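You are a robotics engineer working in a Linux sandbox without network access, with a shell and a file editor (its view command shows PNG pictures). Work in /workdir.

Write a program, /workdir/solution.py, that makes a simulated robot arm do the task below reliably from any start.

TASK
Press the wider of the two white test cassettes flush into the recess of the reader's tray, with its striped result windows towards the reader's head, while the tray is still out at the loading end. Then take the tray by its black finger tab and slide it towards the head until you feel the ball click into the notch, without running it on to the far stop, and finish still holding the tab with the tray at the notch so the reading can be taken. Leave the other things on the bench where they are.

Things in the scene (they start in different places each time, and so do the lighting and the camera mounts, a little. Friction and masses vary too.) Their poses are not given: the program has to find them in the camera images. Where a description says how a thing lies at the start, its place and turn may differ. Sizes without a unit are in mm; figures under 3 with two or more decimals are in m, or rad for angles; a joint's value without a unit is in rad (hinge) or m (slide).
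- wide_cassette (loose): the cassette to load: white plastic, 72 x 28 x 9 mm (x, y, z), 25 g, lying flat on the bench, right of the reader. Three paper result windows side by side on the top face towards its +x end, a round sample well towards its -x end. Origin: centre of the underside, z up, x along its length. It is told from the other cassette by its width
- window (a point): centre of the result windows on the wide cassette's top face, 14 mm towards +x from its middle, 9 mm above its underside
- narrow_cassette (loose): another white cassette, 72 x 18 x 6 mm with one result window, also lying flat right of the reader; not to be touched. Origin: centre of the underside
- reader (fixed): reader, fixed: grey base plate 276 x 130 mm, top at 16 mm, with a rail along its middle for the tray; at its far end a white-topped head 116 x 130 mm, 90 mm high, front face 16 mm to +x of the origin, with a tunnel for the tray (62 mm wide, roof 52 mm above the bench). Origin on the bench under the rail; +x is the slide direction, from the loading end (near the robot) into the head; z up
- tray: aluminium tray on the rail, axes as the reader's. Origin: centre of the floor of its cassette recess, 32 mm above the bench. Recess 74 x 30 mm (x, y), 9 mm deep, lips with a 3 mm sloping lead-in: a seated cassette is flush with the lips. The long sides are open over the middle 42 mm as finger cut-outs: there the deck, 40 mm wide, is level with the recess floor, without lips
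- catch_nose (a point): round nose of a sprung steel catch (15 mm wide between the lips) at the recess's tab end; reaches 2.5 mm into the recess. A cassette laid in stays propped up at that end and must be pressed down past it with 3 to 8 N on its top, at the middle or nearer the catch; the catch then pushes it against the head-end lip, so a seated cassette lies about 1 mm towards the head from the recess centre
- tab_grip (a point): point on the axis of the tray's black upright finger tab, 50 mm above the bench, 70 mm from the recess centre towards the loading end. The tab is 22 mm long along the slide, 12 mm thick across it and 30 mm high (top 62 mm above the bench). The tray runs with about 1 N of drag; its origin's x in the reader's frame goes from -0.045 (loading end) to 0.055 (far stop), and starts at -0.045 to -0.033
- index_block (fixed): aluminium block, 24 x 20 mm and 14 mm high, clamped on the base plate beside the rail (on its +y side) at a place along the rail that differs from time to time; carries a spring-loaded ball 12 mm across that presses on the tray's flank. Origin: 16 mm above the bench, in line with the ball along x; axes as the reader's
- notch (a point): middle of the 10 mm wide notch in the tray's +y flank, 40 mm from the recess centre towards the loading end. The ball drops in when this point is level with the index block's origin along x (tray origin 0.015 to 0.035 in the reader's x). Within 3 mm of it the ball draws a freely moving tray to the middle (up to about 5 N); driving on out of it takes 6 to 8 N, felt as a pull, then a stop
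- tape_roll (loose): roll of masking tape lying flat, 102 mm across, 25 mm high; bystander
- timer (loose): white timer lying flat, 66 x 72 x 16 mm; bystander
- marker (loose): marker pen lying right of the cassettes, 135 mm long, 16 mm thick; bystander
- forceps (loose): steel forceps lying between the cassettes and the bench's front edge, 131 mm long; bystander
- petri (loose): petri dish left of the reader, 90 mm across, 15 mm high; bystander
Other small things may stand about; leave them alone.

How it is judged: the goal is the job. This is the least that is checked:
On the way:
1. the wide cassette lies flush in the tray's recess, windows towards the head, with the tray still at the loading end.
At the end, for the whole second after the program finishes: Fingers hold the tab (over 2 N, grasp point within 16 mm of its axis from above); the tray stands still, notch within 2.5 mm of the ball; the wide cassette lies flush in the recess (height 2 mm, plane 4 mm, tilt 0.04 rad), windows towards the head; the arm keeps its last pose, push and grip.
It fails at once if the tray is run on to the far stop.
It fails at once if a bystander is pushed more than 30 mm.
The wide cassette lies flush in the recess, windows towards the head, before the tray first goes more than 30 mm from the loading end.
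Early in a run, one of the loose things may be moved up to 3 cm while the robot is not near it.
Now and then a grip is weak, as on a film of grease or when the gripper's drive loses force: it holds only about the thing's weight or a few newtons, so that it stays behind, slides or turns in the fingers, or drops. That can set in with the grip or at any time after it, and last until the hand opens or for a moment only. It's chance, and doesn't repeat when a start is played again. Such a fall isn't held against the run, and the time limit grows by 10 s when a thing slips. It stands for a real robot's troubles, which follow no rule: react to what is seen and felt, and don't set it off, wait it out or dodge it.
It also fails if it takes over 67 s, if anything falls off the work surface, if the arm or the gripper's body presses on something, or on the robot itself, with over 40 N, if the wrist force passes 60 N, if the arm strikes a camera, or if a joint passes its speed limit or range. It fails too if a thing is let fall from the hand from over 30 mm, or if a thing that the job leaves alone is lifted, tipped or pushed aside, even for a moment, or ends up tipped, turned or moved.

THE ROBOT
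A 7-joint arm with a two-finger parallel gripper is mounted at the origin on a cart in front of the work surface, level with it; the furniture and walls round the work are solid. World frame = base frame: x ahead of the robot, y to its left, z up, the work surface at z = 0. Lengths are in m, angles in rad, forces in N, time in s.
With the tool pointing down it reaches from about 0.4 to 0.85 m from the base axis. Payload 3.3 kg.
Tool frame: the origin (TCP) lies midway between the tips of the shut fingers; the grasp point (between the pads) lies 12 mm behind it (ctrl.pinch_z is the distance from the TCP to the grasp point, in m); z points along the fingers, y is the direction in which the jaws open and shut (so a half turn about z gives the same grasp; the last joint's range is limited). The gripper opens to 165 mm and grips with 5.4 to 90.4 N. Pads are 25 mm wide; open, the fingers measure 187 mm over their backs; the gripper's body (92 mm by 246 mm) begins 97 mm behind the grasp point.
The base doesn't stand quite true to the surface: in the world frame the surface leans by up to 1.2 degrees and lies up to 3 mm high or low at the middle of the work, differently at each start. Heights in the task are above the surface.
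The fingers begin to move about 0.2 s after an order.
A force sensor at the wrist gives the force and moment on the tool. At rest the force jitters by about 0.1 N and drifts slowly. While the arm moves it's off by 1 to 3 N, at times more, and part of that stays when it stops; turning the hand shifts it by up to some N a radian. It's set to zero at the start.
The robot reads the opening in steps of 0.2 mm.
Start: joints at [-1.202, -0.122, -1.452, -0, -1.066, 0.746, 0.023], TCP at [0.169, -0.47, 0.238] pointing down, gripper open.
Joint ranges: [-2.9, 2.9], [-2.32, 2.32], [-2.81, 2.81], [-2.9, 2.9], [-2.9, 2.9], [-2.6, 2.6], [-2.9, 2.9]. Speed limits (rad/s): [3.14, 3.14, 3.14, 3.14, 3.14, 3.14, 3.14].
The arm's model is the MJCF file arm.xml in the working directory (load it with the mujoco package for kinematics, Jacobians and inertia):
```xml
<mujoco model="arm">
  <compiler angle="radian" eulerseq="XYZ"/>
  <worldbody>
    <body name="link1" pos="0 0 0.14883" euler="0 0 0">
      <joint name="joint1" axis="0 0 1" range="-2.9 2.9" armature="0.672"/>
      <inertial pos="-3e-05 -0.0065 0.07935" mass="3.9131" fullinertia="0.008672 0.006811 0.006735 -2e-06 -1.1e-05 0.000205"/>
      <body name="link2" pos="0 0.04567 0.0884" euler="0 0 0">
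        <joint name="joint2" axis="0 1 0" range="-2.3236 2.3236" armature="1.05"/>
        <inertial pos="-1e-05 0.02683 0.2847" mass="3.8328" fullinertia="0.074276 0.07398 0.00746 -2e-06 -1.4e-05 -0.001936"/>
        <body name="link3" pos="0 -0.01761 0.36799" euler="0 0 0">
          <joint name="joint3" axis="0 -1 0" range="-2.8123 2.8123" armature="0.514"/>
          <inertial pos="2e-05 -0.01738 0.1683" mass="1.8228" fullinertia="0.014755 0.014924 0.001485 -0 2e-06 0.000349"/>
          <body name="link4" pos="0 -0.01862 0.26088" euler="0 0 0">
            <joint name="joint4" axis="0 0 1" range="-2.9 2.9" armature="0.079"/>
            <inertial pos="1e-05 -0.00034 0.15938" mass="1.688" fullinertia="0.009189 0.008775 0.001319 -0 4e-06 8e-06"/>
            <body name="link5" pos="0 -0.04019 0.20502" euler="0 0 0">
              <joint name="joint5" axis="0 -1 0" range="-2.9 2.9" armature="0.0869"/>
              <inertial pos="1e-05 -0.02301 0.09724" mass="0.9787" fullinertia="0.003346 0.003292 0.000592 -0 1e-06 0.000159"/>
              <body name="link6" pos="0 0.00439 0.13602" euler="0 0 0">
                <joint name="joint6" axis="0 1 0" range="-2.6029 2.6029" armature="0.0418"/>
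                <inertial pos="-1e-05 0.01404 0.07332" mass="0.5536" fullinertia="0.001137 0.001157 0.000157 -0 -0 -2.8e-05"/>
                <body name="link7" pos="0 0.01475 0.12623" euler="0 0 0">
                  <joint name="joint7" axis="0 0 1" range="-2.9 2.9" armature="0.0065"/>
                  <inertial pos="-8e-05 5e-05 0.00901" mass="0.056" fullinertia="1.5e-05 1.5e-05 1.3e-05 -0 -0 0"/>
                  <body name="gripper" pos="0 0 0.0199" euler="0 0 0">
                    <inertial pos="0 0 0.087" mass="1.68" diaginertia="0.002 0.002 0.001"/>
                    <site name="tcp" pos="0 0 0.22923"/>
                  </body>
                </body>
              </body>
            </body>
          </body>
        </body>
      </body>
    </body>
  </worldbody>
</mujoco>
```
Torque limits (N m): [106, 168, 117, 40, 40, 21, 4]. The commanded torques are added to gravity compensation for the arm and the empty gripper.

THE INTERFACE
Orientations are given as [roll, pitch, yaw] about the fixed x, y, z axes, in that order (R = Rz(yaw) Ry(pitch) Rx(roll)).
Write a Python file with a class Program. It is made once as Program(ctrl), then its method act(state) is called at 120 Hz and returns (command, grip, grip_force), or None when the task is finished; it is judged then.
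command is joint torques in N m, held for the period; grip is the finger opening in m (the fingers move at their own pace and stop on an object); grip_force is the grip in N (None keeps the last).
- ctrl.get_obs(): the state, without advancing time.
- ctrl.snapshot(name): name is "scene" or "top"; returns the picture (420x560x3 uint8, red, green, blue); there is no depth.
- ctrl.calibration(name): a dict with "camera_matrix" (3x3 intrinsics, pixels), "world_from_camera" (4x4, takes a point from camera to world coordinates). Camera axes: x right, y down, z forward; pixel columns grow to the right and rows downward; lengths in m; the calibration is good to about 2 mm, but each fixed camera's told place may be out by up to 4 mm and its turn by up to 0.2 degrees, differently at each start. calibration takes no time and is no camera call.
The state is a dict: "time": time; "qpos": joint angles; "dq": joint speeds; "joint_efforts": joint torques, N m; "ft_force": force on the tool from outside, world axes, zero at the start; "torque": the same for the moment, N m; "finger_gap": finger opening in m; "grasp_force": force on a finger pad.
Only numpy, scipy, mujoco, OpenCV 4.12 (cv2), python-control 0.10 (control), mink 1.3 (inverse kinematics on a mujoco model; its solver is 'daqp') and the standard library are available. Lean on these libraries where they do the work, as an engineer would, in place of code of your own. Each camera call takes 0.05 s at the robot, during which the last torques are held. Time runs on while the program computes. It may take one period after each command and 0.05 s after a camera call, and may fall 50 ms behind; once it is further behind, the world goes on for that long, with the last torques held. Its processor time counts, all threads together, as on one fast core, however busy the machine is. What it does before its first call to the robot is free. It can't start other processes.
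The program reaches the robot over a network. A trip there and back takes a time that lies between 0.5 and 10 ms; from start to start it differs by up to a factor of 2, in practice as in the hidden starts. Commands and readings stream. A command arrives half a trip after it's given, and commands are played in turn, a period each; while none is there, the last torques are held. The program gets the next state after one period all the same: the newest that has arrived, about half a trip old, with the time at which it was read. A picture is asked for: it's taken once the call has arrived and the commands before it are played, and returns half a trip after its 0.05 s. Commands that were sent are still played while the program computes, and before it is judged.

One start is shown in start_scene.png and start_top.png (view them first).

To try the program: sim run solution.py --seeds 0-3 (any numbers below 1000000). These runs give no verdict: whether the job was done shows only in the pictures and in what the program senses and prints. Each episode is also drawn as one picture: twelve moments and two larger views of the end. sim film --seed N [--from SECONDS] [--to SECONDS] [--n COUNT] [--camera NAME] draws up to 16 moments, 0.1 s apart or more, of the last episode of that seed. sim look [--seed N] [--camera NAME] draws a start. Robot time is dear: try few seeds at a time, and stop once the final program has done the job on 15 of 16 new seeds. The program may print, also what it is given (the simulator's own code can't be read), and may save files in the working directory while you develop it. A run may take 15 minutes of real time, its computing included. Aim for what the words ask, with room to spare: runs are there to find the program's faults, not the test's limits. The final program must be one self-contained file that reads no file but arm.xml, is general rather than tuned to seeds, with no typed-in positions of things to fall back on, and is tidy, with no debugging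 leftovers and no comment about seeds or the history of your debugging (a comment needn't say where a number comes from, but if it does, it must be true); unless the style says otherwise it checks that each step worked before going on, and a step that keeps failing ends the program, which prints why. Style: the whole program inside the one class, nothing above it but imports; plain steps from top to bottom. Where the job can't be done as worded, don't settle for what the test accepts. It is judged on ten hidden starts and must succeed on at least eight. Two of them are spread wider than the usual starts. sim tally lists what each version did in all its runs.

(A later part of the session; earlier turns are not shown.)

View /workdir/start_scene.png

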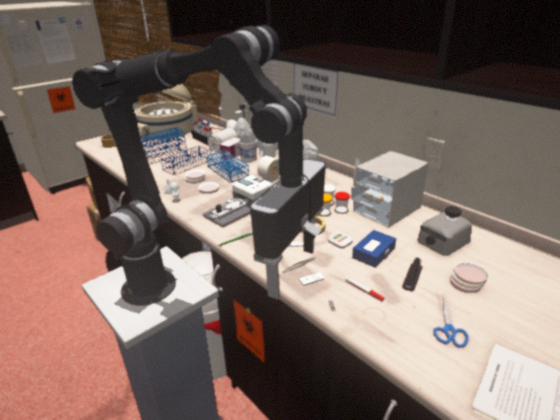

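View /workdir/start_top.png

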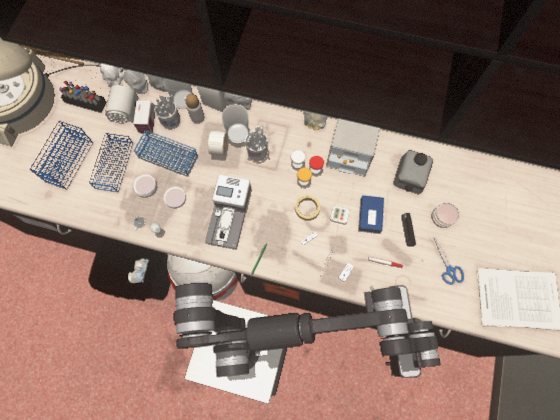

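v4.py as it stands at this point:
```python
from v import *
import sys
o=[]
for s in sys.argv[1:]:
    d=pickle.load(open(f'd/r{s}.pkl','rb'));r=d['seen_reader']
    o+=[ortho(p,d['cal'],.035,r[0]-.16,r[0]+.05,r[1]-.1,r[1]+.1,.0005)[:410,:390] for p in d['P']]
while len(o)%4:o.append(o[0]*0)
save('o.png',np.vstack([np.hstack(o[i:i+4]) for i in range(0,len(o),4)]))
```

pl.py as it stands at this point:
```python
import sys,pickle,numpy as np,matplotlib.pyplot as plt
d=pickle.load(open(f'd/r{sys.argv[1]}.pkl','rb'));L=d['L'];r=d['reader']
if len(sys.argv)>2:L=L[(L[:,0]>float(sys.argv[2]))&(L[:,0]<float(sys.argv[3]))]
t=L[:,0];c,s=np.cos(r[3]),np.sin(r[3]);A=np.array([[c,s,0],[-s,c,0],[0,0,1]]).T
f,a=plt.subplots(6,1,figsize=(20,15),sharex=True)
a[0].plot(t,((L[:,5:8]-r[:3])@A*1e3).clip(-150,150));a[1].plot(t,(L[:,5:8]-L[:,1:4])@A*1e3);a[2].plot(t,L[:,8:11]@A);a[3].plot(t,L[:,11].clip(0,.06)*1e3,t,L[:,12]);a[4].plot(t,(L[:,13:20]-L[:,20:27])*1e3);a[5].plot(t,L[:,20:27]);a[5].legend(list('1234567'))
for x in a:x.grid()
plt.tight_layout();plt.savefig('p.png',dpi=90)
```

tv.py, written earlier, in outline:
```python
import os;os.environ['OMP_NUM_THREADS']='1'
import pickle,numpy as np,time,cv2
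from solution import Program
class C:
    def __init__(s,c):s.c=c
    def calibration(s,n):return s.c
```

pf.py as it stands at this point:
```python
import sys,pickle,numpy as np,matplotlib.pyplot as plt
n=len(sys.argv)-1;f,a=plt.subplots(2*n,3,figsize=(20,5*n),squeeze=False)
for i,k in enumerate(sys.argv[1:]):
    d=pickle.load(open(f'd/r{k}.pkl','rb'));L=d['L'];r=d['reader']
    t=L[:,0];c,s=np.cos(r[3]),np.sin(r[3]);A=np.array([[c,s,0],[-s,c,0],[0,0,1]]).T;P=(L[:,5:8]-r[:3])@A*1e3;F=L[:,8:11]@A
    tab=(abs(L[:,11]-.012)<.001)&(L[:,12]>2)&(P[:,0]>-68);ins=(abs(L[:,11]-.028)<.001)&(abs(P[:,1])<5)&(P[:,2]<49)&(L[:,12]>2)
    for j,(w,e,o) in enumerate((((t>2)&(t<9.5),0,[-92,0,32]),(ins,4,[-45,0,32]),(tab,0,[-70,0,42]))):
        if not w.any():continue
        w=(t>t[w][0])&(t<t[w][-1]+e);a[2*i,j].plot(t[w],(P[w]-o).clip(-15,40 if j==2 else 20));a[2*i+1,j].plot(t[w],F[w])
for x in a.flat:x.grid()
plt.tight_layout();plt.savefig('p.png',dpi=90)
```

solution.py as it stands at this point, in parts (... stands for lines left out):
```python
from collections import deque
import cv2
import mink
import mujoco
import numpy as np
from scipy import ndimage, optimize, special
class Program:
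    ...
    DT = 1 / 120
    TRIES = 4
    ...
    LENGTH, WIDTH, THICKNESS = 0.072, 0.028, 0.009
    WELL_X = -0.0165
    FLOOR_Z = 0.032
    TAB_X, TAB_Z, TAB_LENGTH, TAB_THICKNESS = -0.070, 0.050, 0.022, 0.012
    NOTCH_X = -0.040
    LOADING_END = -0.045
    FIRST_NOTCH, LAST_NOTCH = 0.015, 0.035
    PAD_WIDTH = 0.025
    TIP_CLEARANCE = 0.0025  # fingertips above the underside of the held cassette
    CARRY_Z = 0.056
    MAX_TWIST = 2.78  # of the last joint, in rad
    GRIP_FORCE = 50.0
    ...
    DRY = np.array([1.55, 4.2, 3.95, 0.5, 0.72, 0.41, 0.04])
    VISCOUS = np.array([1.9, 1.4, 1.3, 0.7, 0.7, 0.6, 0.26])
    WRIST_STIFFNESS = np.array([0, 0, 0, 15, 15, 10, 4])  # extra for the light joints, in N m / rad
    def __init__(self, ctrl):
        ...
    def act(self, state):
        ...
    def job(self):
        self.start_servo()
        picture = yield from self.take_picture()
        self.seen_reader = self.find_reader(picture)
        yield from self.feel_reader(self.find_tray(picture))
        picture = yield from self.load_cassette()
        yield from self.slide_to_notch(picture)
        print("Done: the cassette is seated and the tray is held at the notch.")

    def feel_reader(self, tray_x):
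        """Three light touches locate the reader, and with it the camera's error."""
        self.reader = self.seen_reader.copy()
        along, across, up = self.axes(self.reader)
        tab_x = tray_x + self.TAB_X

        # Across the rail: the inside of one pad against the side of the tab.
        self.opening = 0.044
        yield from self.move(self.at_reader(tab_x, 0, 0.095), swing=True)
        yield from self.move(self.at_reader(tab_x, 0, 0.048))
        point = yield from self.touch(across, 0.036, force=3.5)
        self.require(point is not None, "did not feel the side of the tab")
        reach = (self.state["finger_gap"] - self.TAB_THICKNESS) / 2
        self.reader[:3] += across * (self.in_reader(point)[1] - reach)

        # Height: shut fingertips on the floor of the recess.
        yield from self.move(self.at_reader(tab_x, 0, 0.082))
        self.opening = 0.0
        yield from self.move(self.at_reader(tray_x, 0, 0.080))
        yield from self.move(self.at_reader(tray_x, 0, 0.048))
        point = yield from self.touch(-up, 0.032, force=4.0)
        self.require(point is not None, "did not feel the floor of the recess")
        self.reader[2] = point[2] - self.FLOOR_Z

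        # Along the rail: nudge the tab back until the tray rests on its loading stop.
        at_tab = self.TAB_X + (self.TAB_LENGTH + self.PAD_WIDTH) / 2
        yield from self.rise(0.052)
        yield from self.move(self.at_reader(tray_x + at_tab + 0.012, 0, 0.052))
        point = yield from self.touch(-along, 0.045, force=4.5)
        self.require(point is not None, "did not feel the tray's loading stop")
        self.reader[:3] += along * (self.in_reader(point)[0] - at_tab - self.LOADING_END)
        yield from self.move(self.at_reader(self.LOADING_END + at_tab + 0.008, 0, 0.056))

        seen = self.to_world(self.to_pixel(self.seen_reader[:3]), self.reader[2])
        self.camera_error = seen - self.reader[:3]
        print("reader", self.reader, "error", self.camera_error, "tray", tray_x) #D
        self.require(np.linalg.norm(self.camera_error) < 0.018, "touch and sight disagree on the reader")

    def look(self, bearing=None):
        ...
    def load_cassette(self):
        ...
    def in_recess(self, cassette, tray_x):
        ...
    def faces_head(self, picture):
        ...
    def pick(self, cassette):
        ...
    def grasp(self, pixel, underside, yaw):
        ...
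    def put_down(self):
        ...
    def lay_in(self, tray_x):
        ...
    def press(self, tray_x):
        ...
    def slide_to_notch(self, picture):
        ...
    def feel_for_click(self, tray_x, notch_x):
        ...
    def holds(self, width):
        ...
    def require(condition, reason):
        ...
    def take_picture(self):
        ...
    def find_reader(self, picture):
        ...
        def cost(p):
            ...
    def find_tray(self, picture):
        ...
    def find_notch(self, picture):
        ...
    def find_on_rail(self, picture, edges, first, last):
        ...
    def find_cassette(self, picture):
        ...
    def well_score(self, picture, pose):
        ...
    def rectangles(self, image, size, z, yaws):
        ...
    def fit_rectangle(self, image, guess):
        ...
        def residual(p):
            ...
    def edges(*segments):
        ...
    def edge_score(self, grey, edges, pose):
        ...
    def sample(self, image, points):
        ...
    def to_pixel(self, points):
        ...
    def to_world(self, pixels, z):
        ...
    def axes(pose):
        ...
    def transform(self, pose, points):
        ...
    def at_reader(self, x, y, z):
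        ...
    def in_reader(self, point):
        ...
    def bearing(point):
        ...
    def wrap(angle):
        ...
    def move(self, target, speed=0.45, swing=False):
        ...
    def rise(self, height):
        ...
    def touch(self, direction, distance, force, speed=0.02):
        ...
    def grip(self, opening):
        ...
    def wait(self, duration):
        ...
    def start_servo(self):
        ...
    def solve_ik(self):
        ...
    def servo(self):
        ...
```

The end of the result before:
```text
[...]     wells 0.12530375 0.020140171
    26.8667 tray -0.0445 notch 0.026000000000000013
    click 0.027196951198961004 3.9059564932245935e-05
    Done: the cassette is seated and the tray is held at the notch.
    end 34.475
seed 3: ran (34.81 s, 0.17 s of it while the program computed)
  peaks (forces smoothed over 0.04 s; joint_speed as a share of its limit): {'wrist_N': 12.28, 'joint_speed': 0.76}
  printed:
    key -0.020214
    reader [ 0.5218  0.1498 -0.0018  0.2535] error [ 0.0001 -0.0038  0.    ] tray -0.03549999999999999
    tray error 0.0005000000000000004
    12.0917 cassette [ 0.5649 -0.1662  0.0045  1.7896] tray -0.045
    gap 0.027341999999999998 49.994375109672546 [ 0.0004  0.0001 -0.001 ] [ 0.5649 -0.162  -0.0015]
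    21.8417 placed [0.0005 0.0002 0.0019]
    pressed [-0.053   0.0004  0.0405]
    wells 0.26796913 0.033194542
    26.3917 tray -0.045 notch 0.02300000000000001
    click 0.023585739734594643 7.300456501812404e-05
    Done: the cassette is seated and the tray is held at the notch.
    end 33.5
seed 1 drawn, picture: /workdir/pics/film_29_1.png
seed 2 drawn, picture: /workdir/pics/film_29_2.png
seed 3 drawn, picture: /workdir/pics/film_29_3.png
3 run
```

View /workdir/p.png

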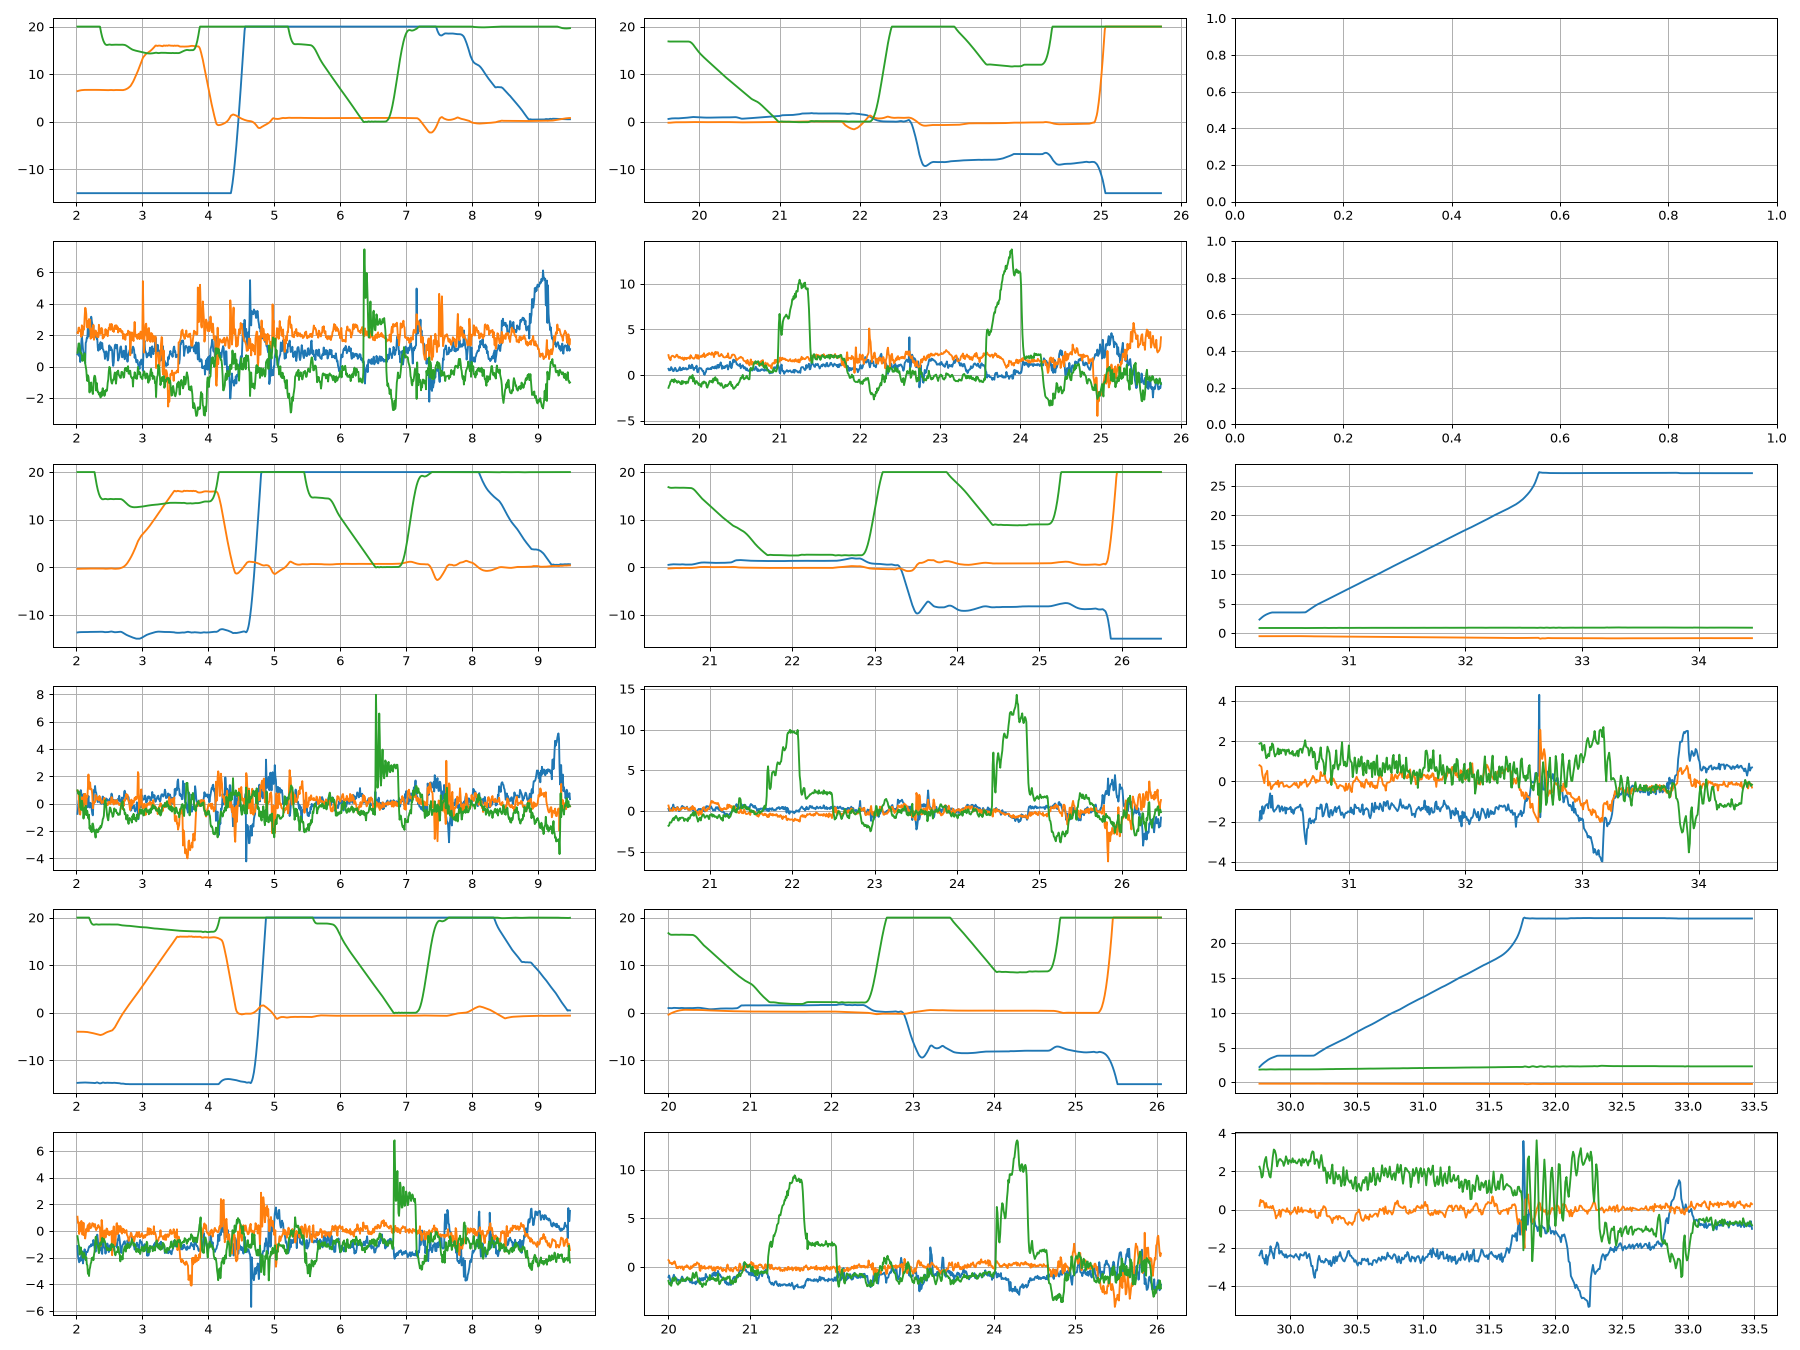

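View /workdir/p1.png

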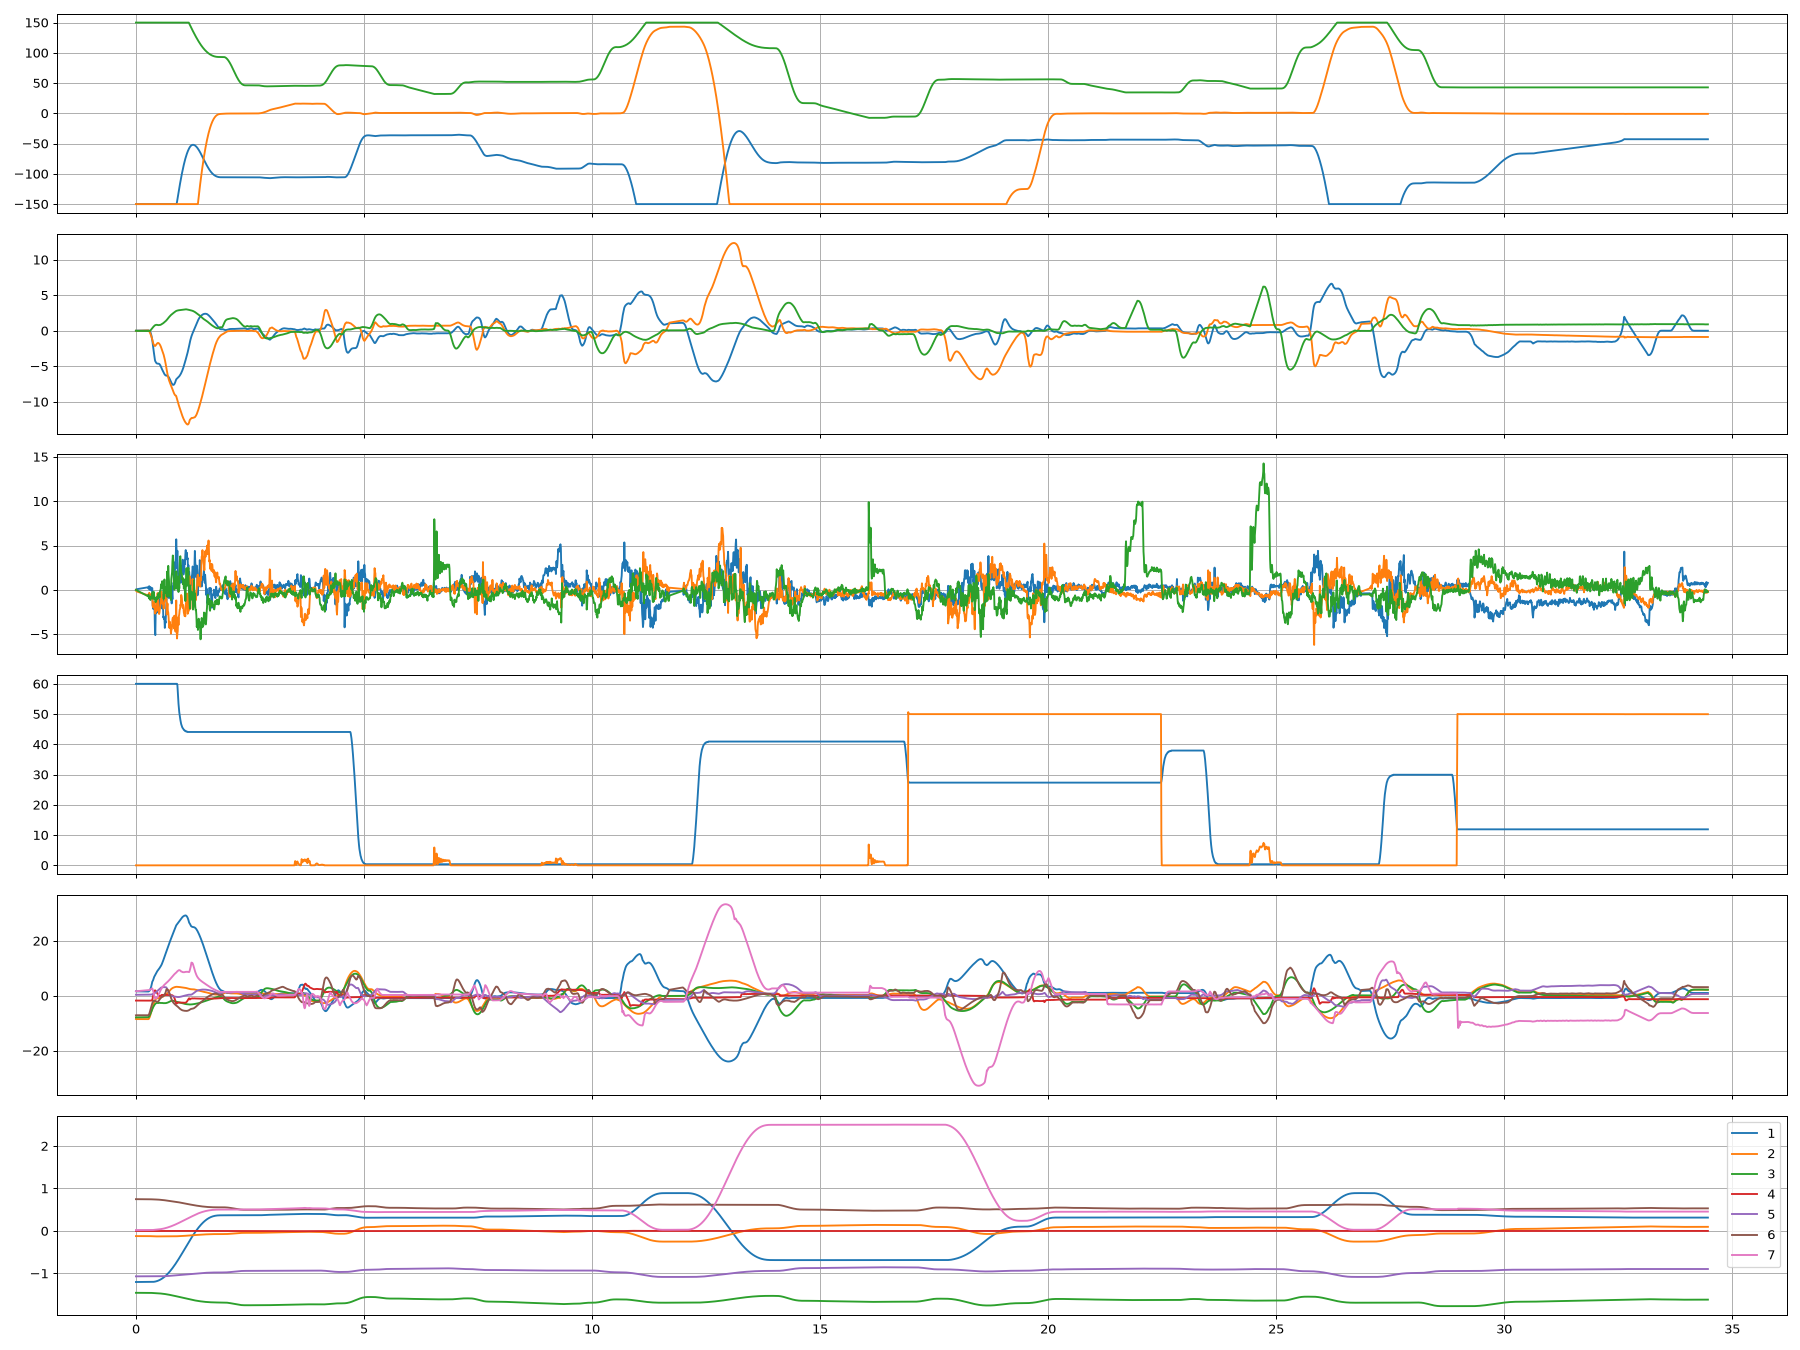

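```bash
cd /workdir; python3 v4.py 1 2 3; python3 pl.py 1 15 25; sim film --seed 1 --from 20 --to 27 --n 4
```

View /workdir/o.png

View /workdir/p.png

```text
picture: /workdir/pics/part_0_1.png
```

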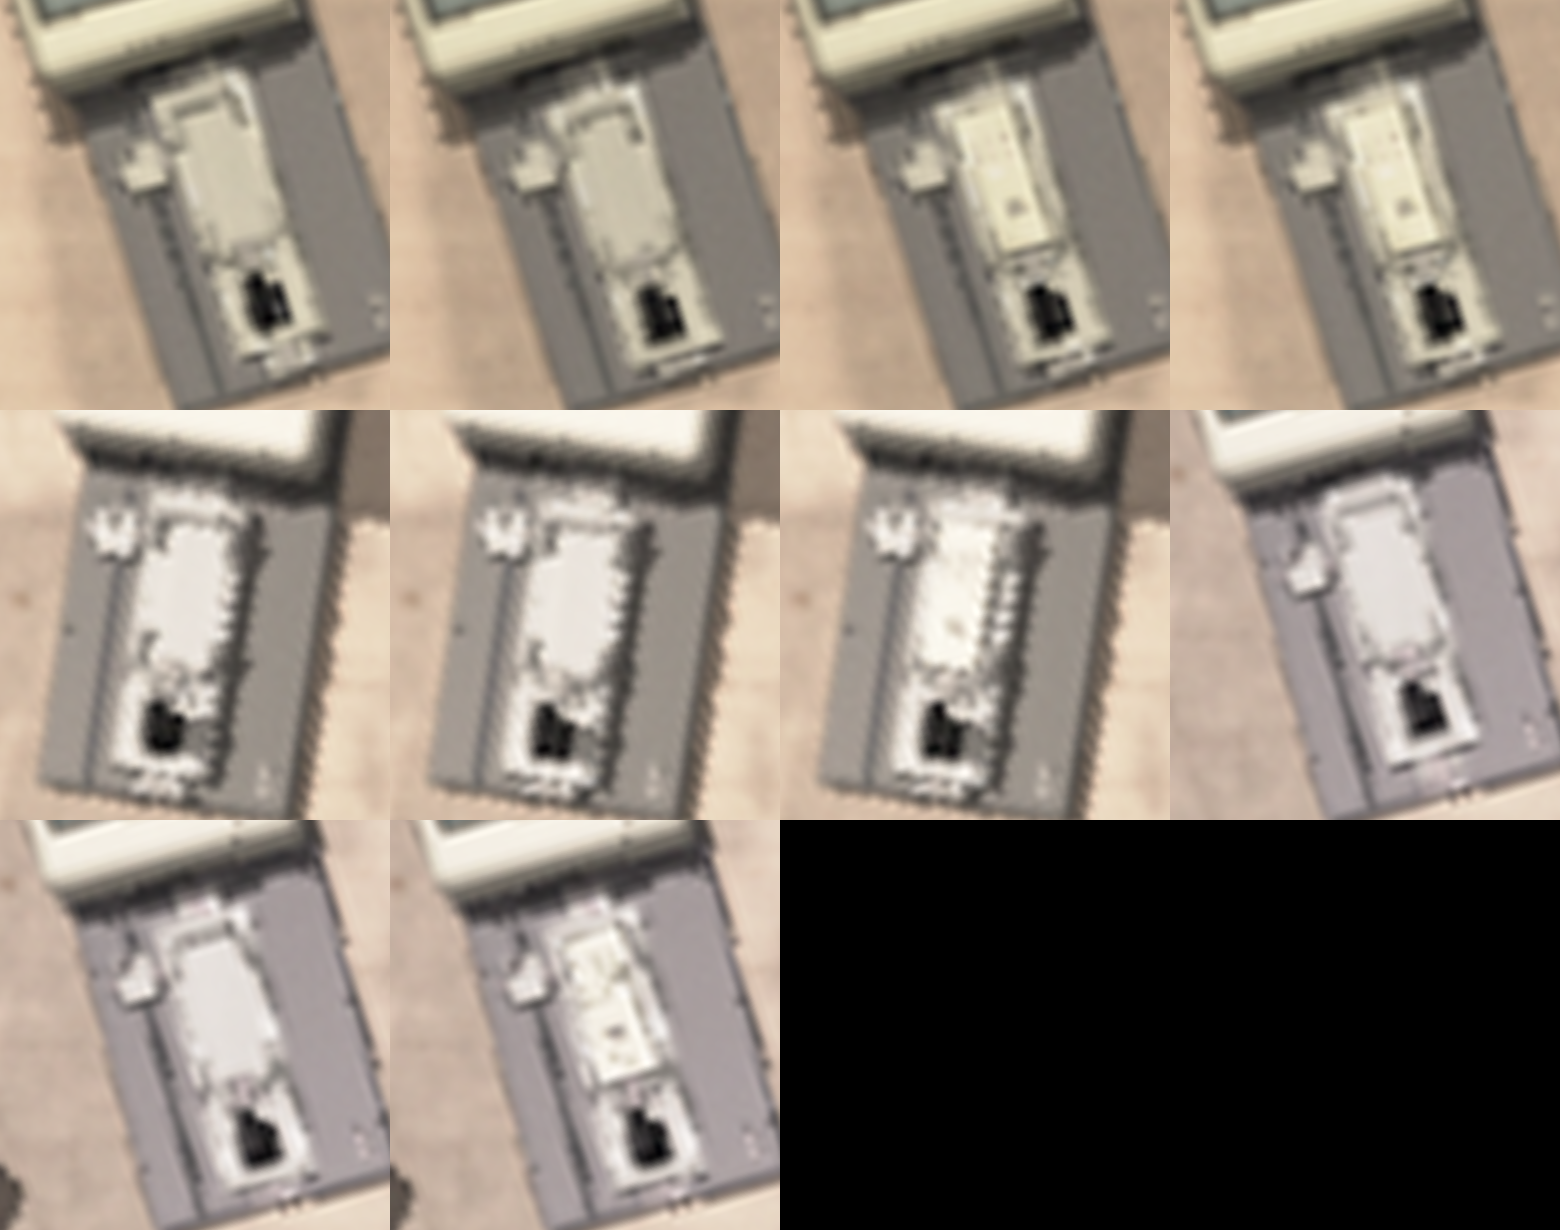

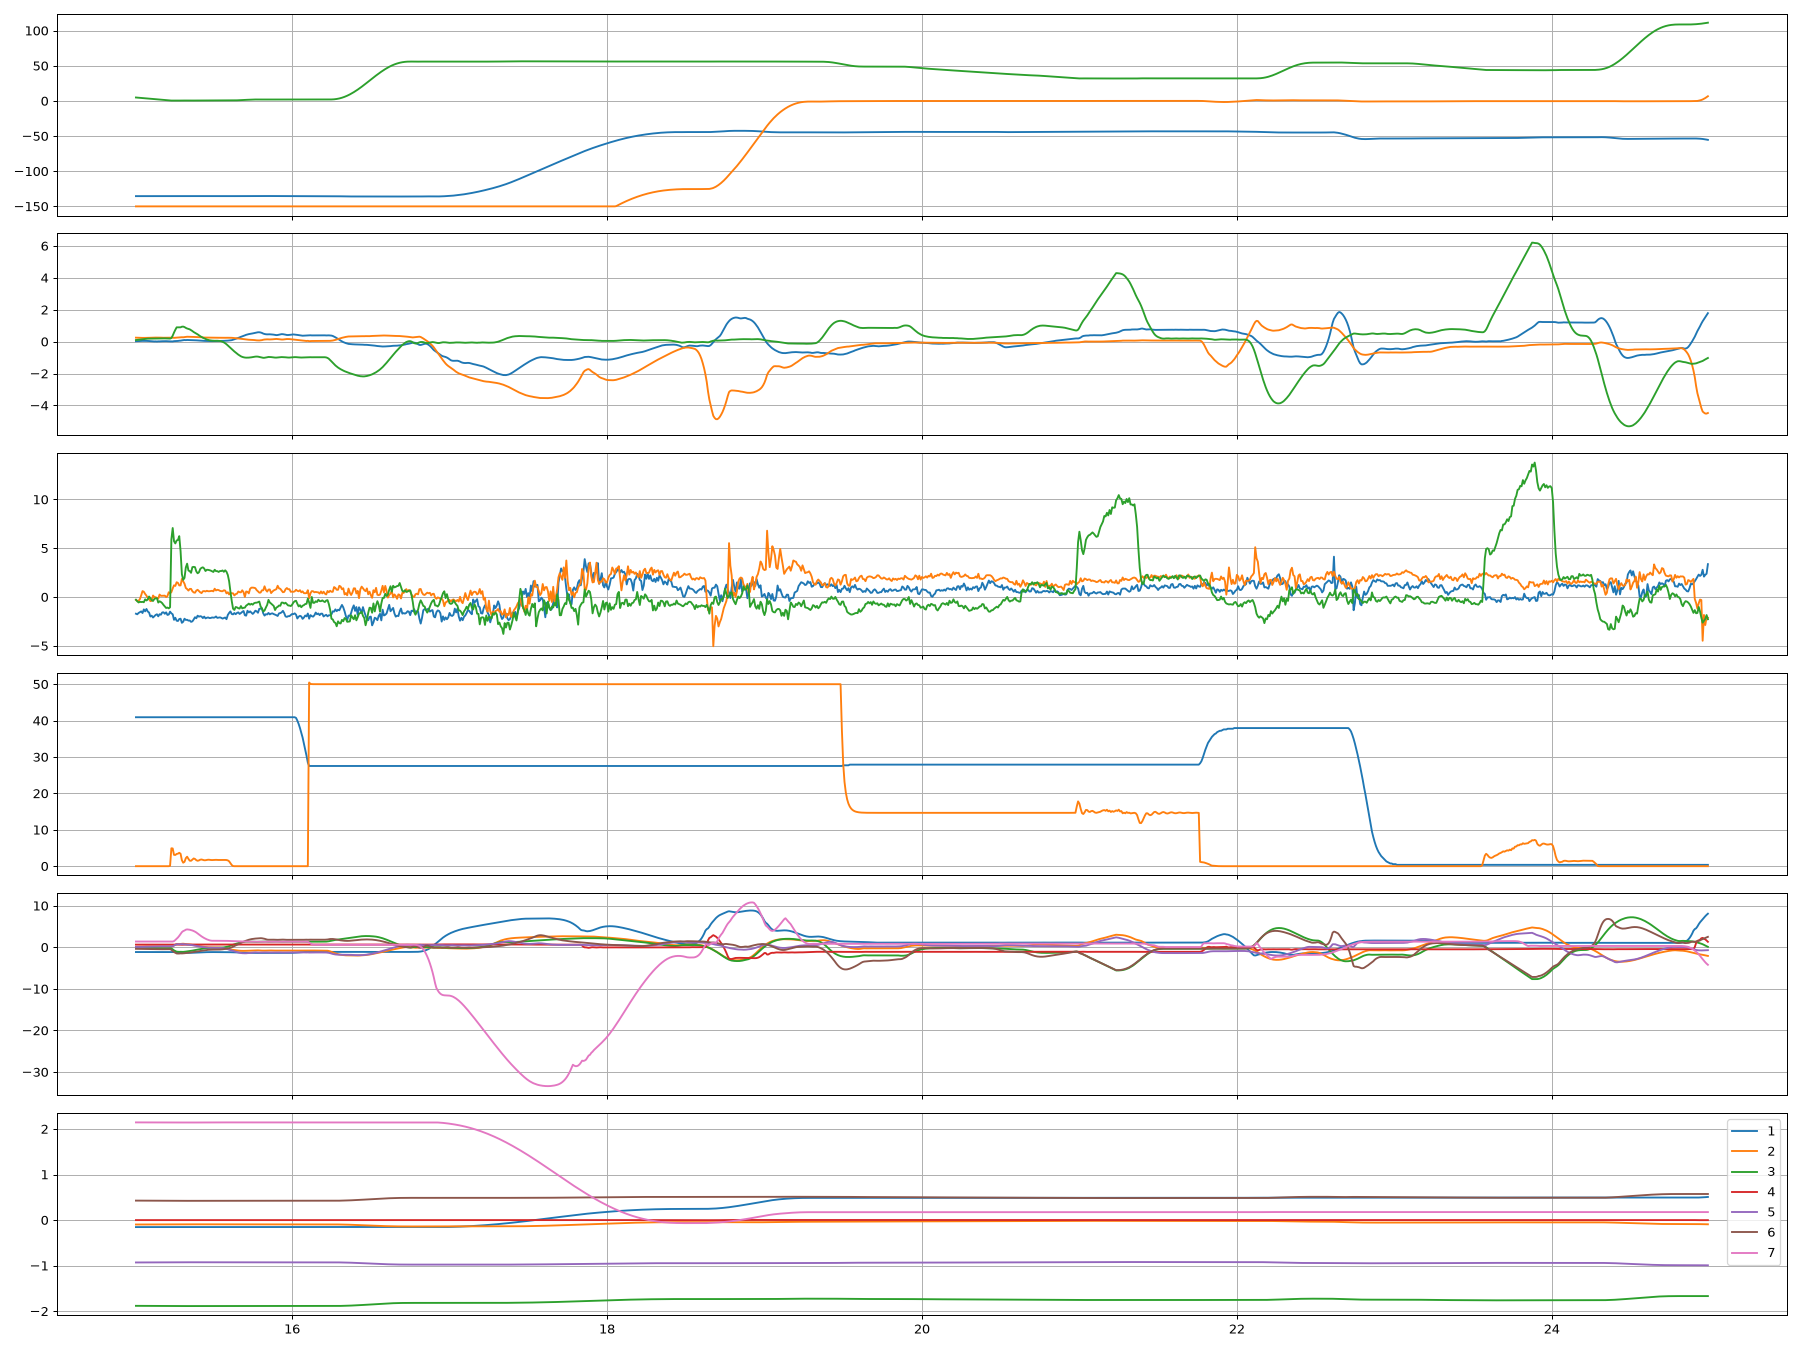

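```bash
cd /workdir; cat > q.py <<'E'
from tv import *
import matplotlib.pyplot as plt
f,a=plt.subplots(2,4,figsize=(20,12))
for k,(t0,t1) in ((1,(23.7,24.0)),(2,(24.6,24.8)),(3,(24.15,24.35)),(0,(22.3,22.5))):
    d=pickle.load(open(f'd/r{k}.pkl','rb'));L=d['L'];r=d['reader'];p=Program(C(d['cal']));A=p.axes(r).T;t=L[:,0]
    W=np.c_[L[:,8:11]@A,L[:,34:37]@A];m=lambda a,b:W[(t>a)&(t<b)].mean(0)
    print(k,m(t0,t1)-m(t0-.7,t0-.3))
    if k==1:print('stop',m(9.0,9.15)-m(8,8.3),'ins',m(20.75,20.95)-m(20,20.4))
    p.seen_reader=s=d['seen_reader']
    for j in(1,2):
        im=d['P'][j];x=p.find_tray(im)
        X,Y=np.meshgrid(np.arange(.06,-.06,-.0005),np.arange(.04,-.04,-.0005),indexing='ij');u=p.to_pixel(p.transform(s,np.dstack([X+x,Y,X*0+.041]))).astype('f')
        a[j-1,k].imshow(((cv2.remap(im,u[...,0],u[...,1],cv2.INTER_CUBIC)-100)/155).clip(0,1),extent=(40,-40,-60,60));a[j-1,k].plot([14,14,-14,-14,14],[37,-35,-35,37,37],'r',[0],[-15.5],'r+')
plt.tight_layout();plt.savefig('p.png',dpi=80)
E
python3 q.py
```

View /workdir/p.png

```text
1 [-1.0886 -0.6225 11.3436 -0.1123  0.1583  0.0002]
stop [ 4.2092 -1.4303 -1.5357 -0.2591 -1.0406  0.0213] ins [-0.284  -0.9551  1.656  -0.071   0.0227  0.0087]
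2 [-1.0963 -0.7566 12.113  -0.0524  0.2553  0.0014]
3 [-1.3067  0.1175 11.5253  0.0222  0.1924 -0.0011]
0 [-1.4705 -0.9909 13.1734 -0.1435  0.3699  0.0087]
```

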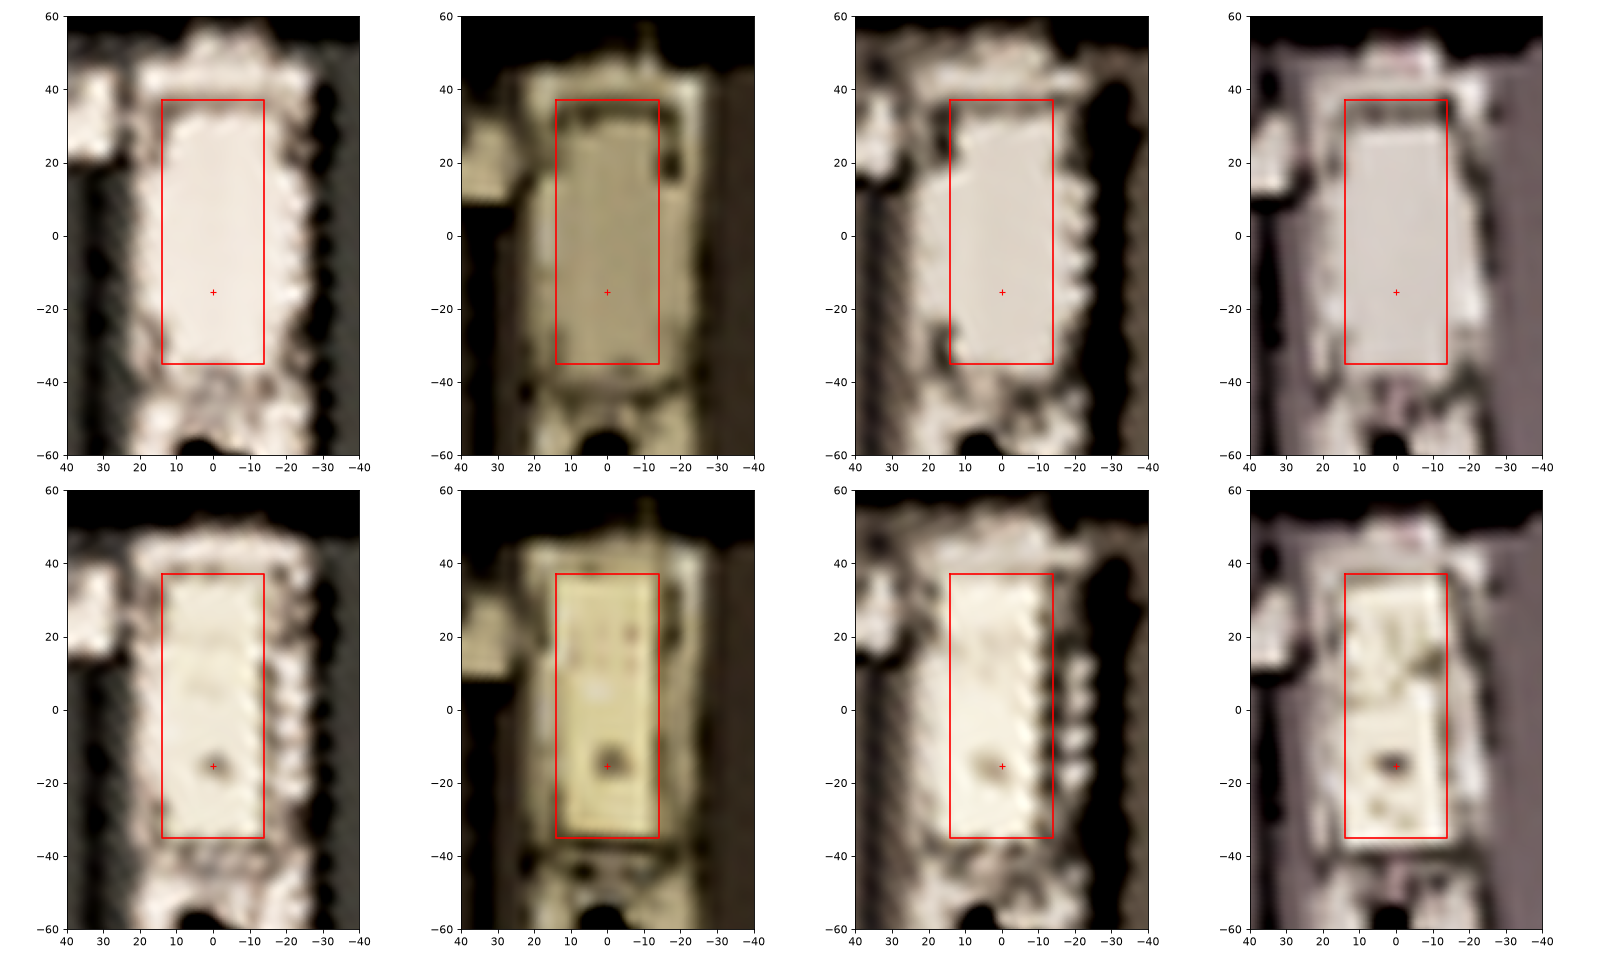

